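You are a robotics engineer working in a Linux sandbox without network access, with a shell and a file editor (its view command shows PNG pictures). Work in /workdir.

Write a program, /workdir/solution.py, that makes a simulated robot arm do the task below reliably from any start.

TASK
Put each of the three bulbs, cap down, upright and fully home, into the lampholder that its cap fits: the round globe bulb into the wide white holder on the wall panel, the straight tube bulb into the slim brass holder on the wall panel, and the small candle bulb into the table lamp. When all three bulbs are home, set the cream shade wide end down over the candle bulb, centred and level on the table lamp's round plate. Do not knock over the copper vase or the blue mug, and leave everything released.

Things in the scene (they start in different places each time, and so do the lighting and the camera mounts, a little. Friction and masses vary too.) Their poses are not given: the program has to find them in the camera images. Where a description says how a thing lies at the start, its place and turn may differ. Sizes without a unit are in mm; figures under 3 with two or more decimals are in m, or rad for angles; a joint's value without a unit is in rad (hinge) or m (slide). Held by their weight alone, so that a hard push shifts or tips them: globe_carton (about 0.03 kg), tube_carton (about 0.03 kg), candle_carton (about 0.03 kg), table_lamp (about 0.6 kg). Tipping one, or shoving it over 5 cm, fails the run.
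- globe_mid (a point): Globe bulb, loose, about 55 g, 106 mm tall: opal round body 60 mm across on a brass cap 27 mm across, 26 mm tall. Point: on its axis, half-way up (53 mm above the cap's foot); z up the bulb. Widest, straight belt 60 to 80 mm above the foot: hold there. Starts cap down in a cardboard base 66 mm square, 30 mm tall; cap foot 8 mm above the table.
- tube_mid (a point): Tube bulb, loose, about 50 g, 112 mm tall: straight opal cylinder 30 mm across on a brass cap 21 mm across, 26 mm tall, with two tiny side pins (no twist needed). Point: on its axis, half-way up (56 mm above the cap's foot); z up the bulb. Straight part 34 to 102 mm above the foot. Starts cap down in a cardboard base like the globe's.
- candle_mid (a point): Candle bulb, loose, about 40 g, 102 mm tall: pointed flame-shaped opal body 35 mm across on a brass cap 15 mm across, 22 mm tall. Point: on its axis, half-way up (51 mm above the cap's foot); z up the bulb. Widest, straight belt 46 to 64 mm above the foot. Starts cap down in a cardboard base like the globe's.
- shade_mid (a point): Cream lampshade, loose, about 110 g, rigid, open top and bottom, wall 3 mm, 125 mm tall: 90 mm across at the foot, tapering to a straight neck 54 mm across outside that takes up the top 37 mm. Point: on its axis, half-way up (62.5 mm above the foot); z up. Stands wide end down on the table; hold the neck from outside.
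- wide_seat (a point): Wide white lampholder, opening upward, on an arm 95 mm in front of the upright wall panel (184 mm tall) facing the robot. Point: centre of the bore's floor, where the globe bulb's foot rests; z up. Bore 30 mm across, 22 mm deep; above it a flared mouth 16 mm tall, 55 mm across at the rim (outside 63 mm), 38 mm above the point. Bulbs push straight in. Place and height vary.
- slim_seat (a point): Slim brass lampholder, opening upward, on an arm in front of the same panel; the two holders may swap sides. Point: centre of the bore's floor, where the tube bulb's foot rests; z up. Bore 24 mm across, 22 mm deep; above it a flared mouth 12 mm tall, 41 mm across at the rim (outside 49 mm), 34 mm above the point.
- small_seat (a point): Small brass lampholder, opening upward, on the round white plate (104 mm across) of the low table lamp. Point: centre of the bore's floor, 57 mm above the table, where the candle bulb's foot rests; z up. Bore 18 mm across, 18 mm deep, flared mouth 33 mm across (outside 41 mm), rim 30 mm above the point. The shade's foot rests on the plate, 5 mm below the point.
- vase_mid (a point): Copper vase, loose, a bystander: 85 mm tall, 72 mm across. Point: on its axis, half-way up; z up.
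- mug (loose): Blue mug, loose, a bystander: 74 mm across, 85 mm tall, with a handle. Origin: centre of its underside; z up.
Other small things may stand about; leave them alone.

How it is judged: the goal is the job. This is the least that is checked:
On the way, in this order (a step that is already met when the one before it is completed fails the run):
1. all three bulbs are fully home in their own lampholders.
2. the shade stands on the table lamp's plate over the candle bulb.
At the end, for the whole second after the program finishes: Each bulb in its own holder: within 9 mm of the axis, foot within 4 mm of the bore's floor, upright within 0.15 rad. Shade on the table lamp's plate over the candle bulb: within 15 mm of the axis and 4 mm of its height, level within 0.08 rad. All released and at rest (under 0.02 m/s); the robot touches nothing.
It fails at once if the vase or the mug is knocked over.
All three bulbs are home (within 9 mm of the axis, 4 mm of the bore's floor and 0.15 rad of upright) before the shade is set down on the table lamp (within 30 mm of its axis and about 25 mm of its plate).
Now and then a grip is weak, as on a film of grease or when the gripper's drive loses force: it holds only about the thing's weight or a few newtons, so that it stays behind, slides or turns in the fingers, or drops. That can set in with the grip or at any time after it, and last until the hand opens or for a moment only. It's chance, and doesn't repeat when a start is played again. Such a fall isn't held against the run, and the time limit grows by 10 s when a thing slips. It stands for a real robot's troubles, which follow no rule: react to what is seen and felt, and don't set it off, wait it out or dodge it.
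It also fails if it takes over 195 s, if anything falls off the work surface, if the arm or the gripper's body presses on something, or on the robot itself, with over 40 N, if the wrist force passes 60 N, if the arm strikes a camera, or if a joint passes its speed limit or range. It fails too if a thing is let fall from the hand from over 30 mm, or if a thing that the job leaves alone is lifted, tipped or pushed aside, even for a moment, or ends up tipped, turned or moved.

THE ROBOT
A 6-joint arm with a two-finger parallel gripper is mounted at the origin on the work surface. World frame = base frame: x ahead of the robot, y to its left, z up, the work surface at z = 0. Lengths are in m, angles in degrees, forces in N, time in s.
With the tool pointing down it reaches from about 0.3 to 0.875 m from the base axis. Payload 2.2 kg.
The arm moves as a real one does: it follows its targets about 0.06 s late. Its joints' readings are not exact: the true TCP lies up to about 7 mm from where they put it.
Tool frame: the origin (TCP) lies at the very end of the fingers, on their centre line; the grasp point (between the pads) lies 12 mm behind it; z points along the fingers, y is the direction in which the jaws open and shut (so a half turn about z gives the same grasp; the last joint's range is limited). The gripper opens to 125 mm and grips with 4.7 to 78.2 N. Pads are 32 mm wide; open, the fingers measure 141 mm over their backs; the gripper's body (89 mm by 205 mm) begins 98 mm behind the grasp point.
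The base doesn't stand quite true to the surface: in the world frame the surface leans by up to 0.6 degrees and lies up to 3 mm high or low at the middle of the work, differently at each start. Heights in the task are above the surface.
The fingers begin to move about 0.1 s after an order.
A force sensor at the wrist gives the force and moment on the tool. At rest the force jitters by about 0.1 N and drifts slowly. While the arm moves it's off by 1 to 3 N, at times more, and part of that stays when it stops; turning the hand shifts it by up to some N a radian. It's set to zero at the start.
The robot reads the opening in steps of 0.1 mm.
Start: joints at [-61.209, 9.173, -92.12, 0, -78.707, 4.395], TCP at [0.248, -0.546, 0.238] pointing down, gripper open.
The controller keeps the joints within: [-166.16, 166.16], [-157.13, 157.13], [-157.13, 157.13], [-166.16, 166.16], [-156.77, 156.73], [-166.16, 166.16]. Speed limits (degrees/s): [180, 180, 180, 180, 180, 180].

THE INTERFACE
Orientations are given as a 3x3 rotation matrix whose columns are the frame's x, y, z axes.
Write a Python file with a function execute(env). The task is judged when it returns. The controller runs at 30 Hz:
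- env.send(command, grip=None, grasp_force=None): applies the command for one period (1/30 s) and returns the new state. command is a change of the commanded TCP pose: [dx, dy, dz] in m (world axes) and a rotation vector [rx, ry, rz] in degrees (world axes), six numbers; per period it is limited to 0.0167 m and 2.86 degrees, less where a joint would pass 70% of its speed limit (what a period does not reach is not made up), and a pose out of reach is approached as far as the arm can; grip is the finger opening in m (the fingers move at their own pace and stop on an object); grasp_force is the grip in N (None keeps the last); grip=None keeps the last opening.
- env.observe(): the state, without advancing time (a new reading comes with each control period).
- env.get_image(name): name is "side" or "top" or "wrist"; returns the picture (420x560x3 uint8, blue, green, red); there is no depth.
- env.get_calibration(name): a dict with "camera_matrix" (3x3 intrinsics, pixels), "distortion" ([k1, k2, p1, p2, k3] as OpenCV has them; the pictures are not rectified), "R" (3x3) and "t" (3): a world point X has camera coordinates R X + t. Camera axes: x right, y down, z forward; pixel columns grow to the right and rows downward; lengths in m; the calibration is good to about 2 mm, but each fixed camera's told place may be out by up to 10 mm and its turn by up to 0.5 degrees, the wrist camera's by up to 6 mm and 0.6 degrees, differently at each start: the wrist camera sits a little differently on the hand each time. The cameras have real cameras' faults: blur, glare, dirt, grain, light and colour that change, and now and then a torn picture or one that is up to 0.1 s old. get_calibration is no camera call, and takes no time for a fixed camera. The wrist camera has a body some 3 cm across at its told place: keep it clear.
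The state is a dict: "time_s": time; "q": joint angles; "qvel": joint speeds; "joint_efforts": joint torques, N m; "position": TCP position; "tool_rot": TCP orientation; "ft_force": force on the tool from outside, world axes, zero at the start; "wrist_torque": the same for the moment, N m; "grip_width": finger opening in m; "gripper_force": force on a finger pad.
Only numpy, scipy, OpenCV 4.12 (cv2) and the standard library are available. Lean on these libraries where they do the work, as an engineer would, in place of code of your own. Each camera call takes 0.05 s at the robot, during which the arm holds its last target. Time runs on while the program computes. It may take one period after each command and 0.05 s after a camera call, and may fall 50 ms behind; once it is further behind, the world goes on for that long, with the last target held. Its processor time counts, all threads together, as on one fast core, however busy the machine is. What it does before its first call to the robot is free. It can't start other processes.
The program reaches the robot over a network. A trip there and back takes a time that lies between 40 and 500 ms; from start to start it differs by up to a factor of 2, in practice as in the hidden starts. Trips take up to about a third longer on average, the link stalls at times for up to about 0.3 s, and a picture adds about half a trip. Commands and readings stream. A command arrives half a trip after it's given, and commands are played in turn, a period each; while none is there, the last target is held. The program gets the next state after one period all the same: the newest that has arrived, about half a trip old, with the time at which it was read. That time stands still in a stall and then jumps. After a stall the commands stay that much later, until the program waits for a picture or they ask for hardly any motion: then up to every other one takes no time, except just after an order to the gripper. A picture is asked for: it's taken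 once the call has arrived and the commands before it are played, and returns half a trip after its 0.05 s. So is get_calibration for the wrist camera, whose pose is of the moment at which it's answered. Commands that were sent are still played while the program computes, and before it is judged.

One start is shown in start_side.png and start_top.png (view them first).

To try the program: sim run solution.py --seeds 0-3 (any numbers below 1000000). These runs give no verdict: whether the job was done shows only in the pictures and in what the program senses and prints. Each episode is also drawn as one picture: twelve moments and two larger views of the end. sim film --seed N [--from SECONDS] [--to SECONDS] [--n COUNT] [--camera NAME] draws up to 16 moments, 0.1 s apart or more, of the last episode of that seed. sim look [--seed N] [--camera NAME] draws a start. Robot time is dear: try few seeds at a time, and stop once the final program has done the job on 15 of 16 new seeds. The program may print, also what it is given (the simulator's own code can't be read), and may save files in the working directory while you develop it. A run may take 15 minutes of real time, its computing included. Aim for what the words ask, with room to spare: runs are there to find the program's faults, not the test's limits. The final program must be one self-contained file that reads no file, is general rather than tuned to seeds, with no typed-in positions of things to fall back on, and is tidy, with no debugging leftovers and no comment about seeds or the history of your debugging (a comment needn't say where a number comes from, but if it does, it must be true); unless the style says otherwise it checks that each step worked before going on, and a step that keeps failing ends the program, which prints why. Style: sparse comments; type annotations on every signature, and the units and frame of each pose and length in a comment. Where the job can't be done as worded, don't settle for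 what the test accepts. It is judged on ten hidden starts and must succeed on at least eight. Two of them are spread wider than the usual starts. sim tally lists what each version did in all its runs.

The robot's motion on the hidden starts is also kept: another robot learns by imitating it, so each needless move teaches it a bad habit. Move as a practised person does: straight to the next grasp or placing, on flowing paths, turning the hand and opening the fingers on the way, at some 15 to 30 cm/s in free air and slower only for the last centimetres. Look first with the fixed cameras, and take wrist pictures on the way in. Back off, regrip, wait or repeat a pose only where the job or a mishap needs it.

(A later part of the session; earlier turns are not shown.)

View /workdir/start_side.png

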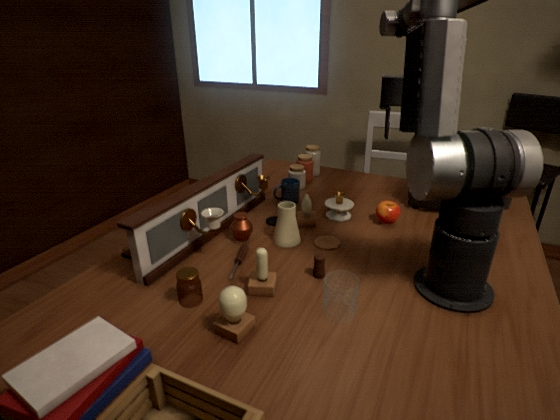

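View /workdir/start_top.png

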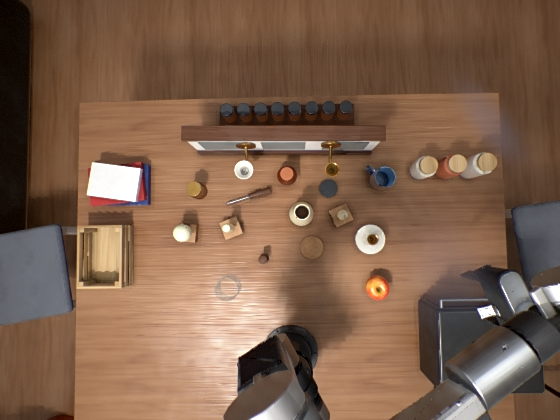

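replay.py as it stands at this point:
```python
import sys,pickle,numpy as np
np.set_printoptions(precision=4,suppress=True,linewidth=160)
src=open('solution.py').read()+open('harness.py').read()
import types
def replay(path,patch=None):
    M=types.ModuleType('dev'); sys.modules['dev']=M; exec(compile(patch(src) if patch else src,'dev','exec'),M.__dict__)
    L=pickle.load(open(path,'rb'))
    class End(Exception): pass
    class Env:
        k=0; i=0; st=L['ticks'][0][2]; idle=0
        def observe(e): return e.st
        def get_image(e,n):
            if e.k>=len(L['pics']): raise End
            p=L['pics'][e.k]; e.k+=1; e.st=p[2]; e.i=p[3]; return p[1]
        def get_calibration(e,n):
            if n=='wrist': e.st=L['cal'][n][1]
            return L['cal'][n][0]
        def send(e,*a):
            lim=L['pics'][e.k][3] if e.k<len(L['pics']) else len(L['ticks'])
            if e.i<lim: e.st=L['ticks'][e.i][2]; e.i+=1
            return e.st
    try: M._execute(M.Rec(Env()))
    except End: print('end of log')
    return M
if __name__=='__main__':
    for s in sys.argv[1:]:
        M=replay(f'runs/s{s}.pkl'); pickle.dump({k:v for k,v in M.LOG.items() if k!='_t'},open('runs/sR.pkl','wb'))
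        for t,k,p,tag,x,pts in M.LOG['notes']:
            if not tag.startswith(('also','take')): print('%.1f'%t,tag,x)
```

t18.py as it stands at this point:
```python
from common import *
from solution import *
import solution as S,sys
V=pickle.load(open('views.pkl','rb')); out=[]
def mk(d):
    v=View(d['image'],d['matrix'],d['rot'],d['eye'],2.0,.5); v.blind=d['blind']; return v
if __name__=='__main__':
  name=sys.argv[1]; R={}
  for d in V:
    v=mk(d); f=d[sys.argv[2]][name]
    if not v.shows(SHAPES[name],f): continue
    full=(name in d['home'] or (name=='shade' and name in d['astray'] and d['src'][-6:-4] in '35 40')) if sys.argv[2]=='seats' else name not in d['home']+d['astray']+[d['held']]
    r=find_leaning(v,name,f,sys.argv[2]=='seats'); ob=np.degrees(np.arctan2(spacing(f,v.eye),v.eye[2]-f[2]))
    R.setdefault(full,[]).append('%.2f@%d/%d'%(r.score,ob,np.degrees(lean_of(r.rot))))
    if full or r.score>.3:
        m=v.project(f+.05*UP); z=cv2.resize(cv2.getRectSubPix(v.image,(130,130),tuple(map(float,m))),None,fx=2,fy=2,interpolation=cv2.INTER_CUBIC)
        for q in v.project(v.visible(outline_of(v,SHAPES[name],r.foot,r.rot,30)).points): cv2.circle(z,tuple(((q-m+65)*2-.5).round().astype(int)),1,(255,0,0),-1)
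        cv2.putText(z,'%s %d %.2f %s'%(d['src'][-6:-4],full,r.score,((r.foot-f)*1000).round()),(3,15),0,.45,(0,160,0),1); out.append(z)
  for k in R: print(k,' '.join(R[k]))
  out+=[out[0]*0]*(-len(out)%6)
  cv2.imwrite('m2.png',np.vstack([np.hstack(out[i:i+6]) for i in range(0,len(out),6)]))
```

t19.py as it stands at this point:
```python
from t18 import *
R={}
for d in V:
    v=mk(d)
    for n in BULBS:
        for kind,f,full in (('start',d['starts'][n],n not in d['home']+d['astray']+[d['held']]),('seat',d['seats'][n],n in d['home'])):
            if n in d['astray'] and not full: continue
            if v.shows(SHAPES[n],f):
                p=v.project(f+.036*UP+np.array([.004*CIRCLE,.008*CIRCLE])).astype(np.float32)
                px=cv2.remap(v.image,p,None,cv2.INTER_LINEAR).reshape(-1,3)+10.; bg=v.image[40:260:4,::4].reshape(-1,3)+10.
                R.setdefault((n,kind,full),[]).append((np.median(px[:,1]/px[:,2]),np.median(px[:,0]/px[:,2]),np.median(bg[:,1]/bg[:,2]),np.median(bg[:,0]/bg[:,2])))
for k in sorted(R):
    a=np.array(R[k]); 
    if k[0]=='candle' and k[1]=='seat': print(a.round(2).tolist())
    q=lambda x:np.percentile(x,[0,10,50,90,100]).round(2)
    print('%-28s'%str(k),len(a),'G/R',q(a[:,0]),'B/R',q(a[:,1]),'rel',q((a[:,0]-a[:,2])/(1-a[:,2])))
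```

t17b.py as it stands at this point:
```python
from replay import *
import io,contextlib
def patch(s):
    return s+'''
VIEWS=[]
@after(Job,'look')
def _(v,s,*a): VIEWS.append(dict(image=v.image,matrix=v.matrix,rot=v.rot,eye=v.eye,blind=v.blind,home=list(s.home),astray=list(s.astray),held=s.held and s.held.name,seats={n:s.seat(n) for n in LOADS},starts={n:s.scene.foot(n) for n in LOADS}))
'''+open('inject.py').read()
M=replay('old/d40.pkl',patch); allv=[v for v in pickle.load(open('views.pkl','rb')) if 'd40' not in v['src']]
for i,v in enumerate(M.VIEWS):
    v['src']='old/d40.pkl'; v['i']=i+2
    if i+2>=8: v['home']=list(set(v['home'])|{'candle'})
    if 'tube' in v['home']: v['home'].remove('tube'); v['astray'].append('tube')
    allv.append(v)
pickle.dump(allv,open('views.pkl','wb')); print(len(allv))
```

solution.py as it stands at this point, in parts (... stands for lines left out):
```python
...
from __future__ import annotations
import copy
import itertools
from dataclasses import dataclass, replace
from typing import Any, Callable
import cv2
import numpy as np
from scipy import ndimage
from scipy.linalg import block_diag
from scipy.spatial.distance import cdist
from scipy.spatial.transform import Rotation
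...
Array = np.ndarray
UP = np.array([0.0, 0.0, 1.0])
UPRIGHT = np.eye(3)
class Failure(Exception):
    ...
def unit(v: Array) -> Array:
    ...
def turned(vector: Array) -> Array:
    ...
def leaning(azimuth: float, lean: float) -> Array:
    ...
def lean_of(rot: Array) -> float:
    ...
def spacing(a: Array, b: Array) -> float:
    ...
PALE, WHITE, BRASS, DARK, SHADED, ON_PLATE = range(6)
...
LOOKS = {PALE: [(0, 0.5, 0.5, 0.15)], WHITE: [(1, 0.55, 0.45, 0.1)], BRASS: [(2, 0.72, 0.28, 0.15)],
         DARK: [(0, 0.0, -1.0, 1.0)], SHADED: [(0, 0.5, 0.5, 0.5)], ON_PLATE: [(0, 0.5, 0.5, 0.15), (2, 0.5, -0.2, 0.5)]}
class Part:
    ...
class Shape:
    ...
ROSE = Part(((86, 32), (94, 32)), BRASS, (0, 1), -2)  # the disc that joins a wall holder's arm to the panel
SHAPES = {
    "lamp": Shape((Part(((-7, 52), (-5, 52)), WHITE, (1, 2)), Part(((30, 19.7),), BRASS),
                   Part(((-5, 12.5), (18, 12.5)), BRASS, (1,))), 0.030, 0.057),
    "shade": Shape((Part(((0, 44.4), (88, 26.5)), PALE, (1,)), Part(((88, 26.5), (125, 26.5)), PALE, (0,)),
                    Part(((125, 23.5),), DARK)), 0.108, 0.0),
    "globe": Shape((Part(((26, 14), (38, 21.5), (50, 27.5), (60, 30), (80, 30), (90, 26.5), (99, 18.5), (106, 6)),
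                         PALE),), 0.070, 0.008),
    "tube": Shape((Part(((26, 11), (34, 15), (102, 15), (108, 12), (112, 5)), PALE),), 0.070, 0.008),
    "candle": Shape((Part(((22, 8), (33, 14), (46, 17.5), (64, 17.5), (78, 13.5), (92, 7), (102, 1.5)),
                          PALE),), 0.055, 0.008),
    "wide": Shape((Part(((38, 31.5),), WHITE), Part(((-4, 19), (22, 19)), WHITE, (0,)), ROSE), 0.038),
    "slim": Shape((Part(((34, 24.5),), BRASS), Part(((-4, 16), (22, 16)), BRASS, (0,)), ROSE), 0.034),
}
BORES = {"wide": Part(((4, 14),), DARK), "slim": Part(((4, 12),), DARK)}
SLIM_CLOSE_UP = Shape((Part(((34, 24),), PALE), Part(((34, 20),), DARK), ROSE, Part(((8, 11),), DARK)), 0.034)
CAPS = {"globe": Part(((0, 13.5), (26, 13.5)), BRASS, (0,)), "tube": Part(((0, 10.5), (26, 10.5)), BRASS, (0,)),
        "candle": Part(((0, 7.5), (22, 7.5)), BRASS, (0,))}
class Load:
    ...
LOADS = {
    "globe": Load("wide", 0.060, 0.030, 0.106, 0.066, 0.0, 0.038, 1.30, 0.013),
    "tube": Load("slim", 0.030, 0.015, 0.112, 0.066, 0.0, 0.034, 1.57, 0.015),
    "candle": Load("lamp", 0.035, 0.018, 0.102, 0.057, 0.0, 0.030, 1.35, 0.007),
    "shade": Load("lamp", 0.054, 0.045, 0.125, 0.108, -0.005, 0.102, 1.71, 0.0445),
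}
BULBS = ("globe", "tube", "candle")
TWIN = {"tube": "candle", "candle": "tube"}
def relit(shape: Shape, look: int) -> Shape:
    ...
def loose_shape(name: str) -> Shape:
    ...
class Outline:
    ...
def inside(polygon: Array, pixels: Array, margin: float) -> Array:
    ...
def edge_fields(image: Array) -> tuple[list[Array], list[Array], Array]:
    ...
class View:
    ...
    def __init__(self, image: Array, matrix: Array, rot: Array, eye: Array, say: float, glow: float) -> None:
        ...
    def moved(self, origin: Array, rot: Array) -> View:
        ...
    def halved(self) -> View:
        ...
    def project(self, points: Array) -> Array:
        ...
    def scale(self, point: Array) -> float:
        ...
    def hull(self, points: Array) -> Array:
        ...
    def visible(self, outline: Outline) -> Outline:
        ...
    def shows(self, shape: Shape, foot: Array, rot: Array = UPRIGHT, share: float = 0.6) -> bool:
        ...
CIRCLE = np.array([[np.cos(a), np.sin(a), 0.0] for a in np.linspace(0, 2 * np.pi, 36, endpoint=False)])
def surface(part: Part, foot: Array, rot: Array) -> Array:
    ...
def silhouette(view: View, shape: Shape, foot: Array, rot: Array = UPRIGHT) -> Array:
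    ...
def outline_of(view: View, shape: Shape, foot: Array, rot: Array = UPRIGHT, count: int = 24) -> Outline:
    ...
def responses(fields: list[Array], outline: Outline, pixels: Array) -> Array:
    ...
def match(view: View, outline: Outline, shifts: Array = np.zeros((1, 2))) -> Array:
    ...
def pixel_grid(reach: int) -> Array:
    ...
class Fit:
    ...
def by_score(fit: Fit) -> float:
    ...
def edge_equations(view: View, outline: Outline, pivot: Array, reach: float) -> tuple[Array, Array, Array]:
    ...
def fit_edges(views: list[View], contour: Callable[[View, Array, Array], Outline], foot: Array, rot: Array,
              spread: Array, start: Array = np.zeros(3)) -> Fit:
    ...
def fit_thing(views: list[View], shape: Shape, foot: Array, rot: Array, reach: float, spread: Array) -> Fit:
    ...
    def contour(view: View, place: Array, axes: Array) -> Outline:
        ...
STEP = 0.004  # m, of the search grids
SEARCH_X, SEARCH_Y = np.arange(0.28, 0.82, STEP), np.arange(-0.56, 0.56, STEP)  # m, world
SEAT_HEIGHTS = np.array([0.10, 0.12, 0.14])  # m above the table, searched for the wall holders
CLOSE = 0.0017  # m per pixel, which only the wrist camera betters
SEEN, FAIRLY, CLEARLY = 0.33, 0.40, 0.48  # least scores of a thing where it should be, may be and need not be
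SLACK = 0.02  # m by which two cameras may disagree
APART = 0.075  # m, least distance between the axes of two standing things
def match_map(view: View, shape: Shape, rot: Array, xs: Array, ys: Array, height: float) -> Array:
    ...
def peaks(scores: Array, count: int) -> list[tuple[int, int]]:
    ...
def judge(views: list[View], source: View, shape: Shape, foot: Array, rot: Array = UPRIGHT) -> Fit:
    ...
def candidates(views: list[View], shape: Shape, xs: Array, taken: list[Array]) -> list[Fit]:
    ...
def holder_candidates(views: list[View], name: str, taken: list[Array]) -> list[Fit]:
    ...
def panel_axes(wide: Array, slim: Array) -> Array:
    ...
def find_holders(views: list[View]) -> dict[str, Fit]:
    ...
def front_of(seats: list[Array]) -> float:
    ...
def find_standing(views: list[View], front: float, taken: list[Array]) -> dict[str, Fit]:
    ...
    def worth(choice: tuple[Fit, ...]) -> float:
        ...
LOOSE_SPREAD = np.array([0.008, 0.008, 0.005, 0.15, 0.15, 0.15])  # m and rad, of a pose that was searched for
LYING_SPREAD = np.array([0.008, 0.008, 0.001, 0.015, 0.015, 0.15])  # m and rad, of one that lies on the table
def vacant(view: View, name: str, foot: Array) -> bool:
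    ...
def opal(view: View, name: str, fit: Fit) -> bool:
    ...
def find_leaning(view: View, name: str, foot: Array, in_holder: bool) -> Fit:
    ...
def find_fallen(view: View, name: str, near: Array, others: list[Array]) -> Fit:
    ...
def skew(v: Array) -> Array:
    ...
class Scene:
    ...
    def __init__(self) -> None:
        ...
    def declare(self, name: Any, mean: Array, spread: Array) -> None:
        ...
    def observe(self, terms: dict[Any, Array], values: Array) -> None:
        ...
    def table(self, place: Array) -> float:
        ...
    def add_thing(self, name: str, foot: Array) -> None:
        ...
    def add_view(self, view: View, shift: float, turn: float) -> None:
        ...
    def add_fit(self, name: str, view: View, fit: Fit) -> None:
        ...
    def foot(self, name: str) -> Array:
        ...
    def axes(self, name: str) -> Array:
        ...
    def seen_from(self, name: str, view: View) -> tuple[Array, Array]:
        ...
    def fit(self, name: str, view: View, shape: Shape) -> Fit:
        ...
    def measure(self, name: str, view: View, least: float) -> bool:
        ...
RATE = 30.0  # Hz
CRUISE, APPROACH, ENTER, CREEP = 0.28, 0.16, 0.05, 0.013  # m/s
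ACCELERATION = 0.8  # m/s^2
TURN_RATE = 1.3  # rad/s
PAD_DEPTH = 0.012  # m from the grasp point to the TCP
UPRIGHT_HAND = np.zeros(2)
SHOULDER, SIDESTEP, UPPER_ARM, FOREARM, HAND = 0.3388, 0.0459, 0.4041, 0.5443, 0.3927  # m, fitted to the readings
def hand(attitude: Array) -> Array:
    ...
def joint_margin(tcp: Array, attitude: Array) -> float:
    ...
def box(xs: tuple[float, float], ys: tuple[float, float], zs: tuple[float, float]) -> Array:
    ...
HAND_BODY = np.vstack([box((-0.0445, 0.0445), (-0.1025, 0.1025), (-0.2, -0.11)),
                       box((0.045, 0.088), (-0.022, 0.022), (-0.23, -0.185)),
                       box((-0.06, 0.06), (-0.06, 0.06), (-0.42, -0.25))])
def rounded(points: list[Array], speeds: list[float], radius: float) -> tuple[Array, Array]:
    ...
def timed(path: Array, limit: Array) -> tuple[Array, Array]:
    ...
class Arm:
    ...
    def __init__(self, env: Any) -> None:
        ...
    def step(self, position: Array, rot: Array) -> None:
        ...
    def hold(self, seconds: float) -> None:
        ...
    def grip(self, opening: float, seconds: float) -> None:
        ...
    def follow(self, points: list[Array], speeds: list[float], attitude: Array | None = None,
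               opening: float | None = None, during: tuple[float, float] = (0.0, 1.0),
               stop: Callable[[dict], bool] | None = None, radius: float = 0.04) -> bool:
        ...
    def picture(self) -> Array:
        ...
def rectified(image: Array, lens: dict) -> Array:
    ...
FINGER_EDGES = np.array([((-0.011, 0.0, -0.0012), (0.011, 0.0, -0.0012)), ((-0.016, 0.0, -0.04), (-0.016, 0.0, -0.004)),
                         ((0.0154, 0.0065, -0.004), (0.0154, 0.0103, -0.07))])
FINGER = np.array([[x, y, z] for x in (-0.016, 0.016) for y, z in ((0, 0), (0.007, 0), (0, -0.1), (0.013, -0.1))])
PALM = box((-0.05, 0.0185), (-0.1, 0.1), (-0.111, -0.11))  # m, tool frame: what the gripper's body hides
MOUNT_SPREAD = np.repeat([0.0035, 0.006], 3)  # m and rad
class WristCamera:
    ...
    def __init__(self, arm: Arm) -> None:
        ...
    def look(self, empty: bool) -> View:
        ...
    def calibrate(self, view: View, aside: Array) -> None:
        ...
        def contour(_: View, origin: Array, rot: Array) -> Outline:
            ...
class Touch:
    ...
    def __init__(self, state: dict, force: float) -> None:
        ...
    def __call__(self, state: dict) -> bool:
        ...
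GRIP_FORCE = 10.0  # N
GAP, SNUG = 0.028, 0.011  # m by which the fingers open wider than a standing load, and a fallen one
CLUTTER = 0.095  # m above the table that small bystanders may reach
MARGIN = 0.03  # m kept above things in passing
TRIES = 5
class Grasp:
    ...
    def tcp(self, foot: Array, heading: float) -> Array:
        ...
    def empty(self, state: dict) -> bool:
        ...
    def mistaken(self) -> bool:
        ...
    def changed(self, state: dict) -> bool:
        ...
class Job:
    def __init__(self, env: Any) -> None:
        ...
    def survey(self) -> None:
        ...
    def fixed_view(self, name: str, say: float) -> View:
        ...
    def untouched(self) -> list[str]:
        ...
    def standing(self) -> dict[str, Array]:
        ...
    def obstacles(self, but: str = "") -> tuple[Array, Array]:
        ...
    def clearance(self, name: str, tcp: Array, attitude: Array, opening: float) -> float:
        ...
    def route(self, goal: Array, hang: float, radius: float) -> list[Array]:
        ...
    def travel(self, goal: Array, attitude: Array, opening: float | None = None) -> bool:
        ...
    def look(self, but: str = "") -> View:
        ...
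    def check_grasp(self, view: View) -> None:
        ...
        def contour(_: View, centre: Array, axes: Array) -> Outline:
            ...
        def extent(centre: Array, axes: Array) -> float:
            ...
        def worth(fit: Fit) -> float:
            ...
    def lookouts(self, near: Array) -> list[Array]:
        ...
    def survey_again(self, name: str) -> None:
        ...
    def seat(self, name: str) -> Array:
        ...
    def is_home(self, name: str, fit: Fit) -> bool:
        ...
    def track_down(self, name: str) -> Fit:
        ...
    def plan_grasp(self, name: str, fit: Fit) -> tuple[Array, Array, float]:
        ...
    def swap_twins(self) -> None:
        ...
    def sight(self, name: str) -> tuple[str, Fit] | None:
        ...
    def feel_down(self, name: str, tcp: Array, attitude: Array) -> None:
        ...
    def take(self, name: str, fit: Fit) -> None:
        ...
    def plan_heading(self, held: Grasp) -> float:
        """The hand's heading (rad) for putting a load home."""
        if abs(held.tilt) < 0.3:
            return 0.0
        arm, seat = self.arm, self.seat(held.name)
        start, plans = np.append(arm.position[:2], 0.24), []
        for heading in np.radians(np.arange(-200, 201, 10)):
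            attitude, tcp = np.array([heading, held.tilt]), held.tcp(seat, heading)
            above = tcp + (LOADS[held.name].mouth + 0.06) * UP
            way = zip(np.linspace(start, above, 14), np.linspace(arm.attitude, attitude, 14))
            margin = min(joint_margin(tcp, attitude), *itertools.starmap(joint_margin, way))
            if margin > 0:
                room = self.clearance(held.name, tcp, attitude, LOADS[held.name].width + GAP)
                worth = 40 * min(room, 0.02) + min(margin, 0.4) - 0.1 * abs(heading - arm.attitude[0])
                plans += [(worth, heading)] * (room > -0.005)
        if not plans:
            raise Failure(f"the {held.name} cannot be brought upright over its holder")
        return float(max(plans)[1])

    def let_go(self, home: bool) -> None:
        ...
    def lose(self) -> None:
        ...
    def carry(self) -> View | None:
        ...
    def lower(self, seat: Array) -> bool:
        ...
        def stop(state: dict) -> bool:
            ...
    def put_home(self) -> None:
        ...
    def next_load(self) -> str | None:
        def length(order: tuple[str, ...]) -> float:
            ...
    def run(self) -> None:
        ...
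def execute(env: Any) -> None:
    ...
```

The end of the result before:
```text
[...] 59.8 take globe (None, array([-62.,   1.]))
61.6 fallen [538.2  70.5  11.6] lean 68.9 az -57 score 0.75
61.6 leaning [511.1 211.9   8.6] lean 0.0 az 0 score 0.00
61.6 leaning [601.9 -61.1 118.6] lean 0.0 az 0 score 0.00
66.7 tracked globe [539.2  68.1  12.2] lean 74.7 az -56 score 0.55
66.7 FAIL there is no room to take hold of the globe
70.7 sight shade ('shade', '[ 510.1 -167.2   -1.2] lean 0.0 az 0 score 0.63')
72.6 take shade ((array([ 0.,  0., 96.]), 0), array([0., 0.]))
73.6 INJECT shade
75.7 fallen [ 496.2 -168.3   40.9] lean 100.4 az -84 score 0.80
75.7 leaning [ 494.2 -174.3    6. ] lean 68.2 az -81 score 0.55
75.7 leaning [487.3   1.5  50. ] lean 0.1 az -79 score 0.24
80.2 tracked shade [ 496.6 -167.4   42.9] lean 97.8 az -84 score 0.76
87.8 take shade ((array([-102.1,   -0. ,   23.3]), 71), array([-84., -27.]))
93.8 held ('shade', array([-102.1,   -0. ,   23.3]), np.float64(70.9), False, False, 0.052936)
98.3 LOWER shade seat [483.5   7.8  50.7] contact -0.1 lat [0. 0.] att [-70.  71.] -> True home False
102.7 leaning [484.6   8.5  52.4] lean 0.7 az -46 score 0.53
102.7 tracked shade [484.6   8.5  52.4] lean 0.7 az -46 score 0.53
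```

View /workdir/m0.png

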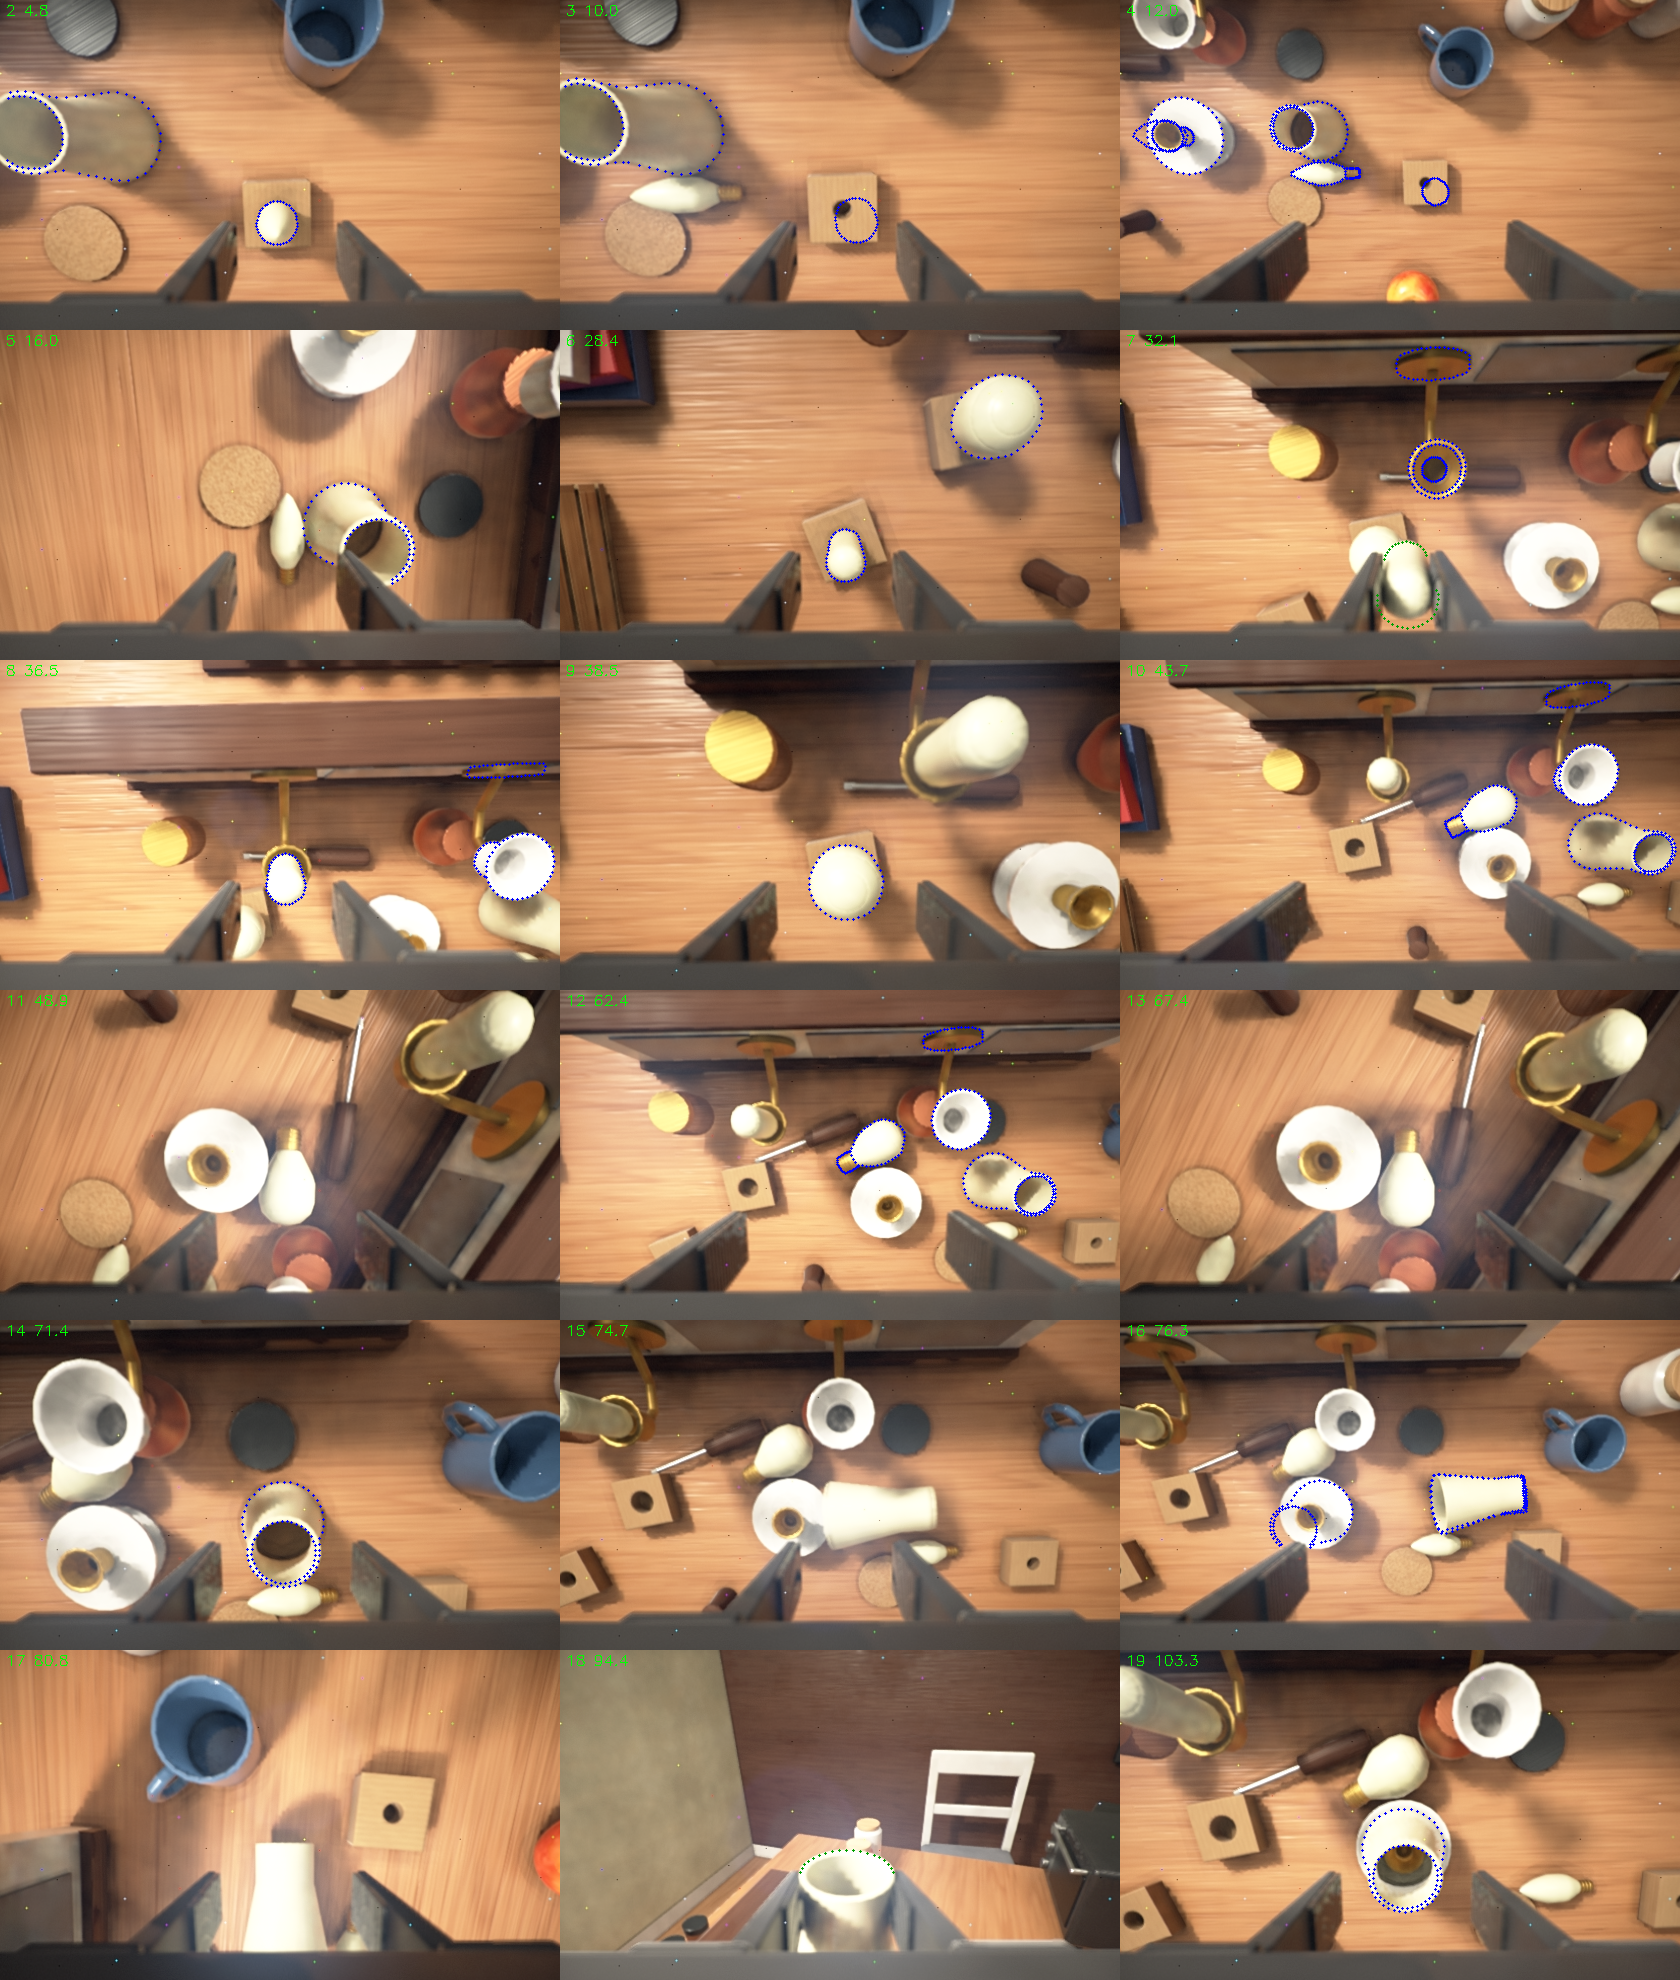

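```bash
cd /workdir && export OMP_NUM_THREADS=1 OPENBLAS_NUM_THREADS=1; cp runs/s49.pkl old/d49.pkl; cat > t22.py <<'P'
from replay import *
def patch(s):
    s=s.replace("            if margin > 0:\n","            if held.name=='candle': print(round(np.degrees(heading)),'way %.2f end %.2f above %.2f room %.3f'%(margin,joint_margin(tcp,attitude),joint_margin(above,attitude),self.clearance(held.name, tcp, attitude, LOADS[held.name].width + GAP)))\n            if margin > 0:\n")
    return s+'''
VIEWS=[]
@after(Job,'look')
def _(v,s,*a): VIEWS.append(dict(image=v.image,matrix=v.matrix,rot=v.rot,eye=v.eye,blind=v.blind,home=list(s.home),astray=list(s.astray),held=s.held and s.held.name,seats={n:s.seat(n) for n in LOADS},starts={n:s.scene.foot(n) for n in LOADS}))
'''+open('inject.py').read()
M=replay('old/d49.pkl',patch); allv=[v for v in pickle.load(open('views.pkl','rb')) if 'd49' not in v['src']]
for i,v in enumerate(M.VIEWS[:-1]):
    v['src']='old/d49.pkl'; v['home']=[n for n in v['home'] if n=='tube']; v['astray']=['candle','globe']; allv.append(v)
pickle.dump(allv,open('views.pkl','wb'))
P
python3 t22.py; cat > t19.py <<'P'
from t18 import *
R={}
for d in V:
    v=mk(d); f=d['seats']['candle']
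    if v.shows(SHAPES['candle'],f):
        c=lambda h,r,q:np.percentile(cv2.remap(v.image,v.project(f+h*UP+r*CIRCLE[None]).astype(np.float32),None,cv2.INTER_LINEAR)[0],q,axis=0)+10.
        m,p=c(.036,.006,50),c(-.005,.042,70)
        R.setdefault('candle' in d['home'],[]).append('%s:%.2f/%.2f'%(d['src'][-6:-4],m[1]/m[2],m[1]/p[1]))
for k in R: print(k,*R[k])
P
python3 t19.py
```

```text
The candle slipped out of the fingers.
-200 way -0.36 end -0.08 above -0.10 room -0.021
-190 way -0.31 end -0.19 above -0.16 room -0.022
-180 way -0.31 end -0.31 above -0.30 room -0.021
-170 way -0.35 end -0.35 above -0.34 room -0.025
-160 way -1.00 end -0.23 above -0.20 room -0.025
-150 way -1.00 end -0.13 above -0.09 room -0.028
-140 way -1.00 end -0.05 above -0.02 room -0.027
-130 way -1.00 end 0.01 above 0.06 room -0.028
-120 way -1.00 end 0.05 above 0.12 room -0.025
-110 way -1.00 end 0.08 above 0.16 room -0.023
-100 way -1.00 end 0.10 above 0.18 room -0.013
-90 way -1.00 end 0.10 above 0.20 room -0.011
-80 way -1.00 end 0.09 above 0.20 room -0.003
-70 way -1.00 end 0.06 above 0.20 room -0.005
-60 way -1.00 end 0.03 above 0.20 room -0.005
-50 way -1.00 end -0.01 above 0.20 room 0.009
-40 way -1.00 end -0.06 above 0.21 room 0.009
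-30 way -1.00 end -1.00 above -1.00 room 0.009
-20 way -1.00 end -1.00 above -1.00 room 0.009
-10 way -1.00 end -1.00 above -1.00 room 0.009
0 way -1.00 end -1.00 above -1.00 room 0.009
10 way -1.00 end -1.00 above -1.00 room 0.009
20 way -1.00 end -1.00 above -1.00 room 0.009
30 way -1.00 end -1.00 above -1.00 room 0.009
40 way -0.06 end -0.06 above 0.24 room -0.003
50 way 0.01 end 0.01 above 0.24 room -0.022
60 way 0.06 end 0.06 above 0.25 room -0.023
70 way 0.10 end 0.10 above 0.26 room -0.017
80 way 0.13 end 0.13 above 0.26 room -0.017
90 way 0.15 end 0.15 above 0.27 room -0.017
100 way 0.16 end 0.16 above 0.26 room -0.017
110 way 0.16 end 0.16 above 0.25 room -0.025
120 way 0.14 end 0.14 above 0.22 room -0.022
130 way 0.11 end 0.11 above 0.13 room -0.027
140 way 0.04 end 0.07 above 0.04 room -0.027
150 way -0.04 end 0.00 above -0.04 room -0.026
160 way -0.10 end -0.08 above -0.10 room -0.021
170 way -0.19 end -0.19 above -0.16 room -0.022
180 way -0.31 end -0.31 above -0.30 room -0.021
190 way -0.36 end -0.35 above -0.34 room -0.025
200 way -0.39 end -0.23 above -0.20 room -0.025
FAIL candle the candle cannot be brought upright over its holder
The globe slipped out of the fingers.
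Something is in the way of the fingers beside the globe.
FAIL globe there is no room to take hold of the globe
The shade slipped out of the fingers.
Done: three bulbs home, shade on the lamp.
False 32:0.64/0.25 33:0.66/0.31 34:0.60/0.31 35:0.63/0.51 36:0.64/0.43 37:0.74/0.57 37:0.61/0.43 38:0.64/0.34 39:0.70/0.42 11:0.67/0.35 11:0.65/0.34 11:0.74/0.39 11:0.76/0.40 40:0.67/0.42 49:0.82/0.39 49:0.80/0.50 49:0.80/0.46 49:0.78/0.47 49:0.72/0.40 49:0.76/0.44 49:0.81/0.43 49:0.80/0.42 49:0.82/0.45
True 32:0.89/0.70 32:0.88/0.67 33:0.88/0.70 34:0.98/0.98 34:0.99/0.98 35:0.97/1.01 36:1.00/1.00 37:0.84/0.74 38:1.00/1.00 38:1.00/1.03 39:0.92/0.71 11:0.92/0.65 40:0.89/0.72 40:0.93/0.80 40:0.89/0.68 40:0.90/0.62 40:0.90/0.72 40:0.89/0.68 40:0.92/0.79 40:0.90/0.77 40:0.94/0.49
```

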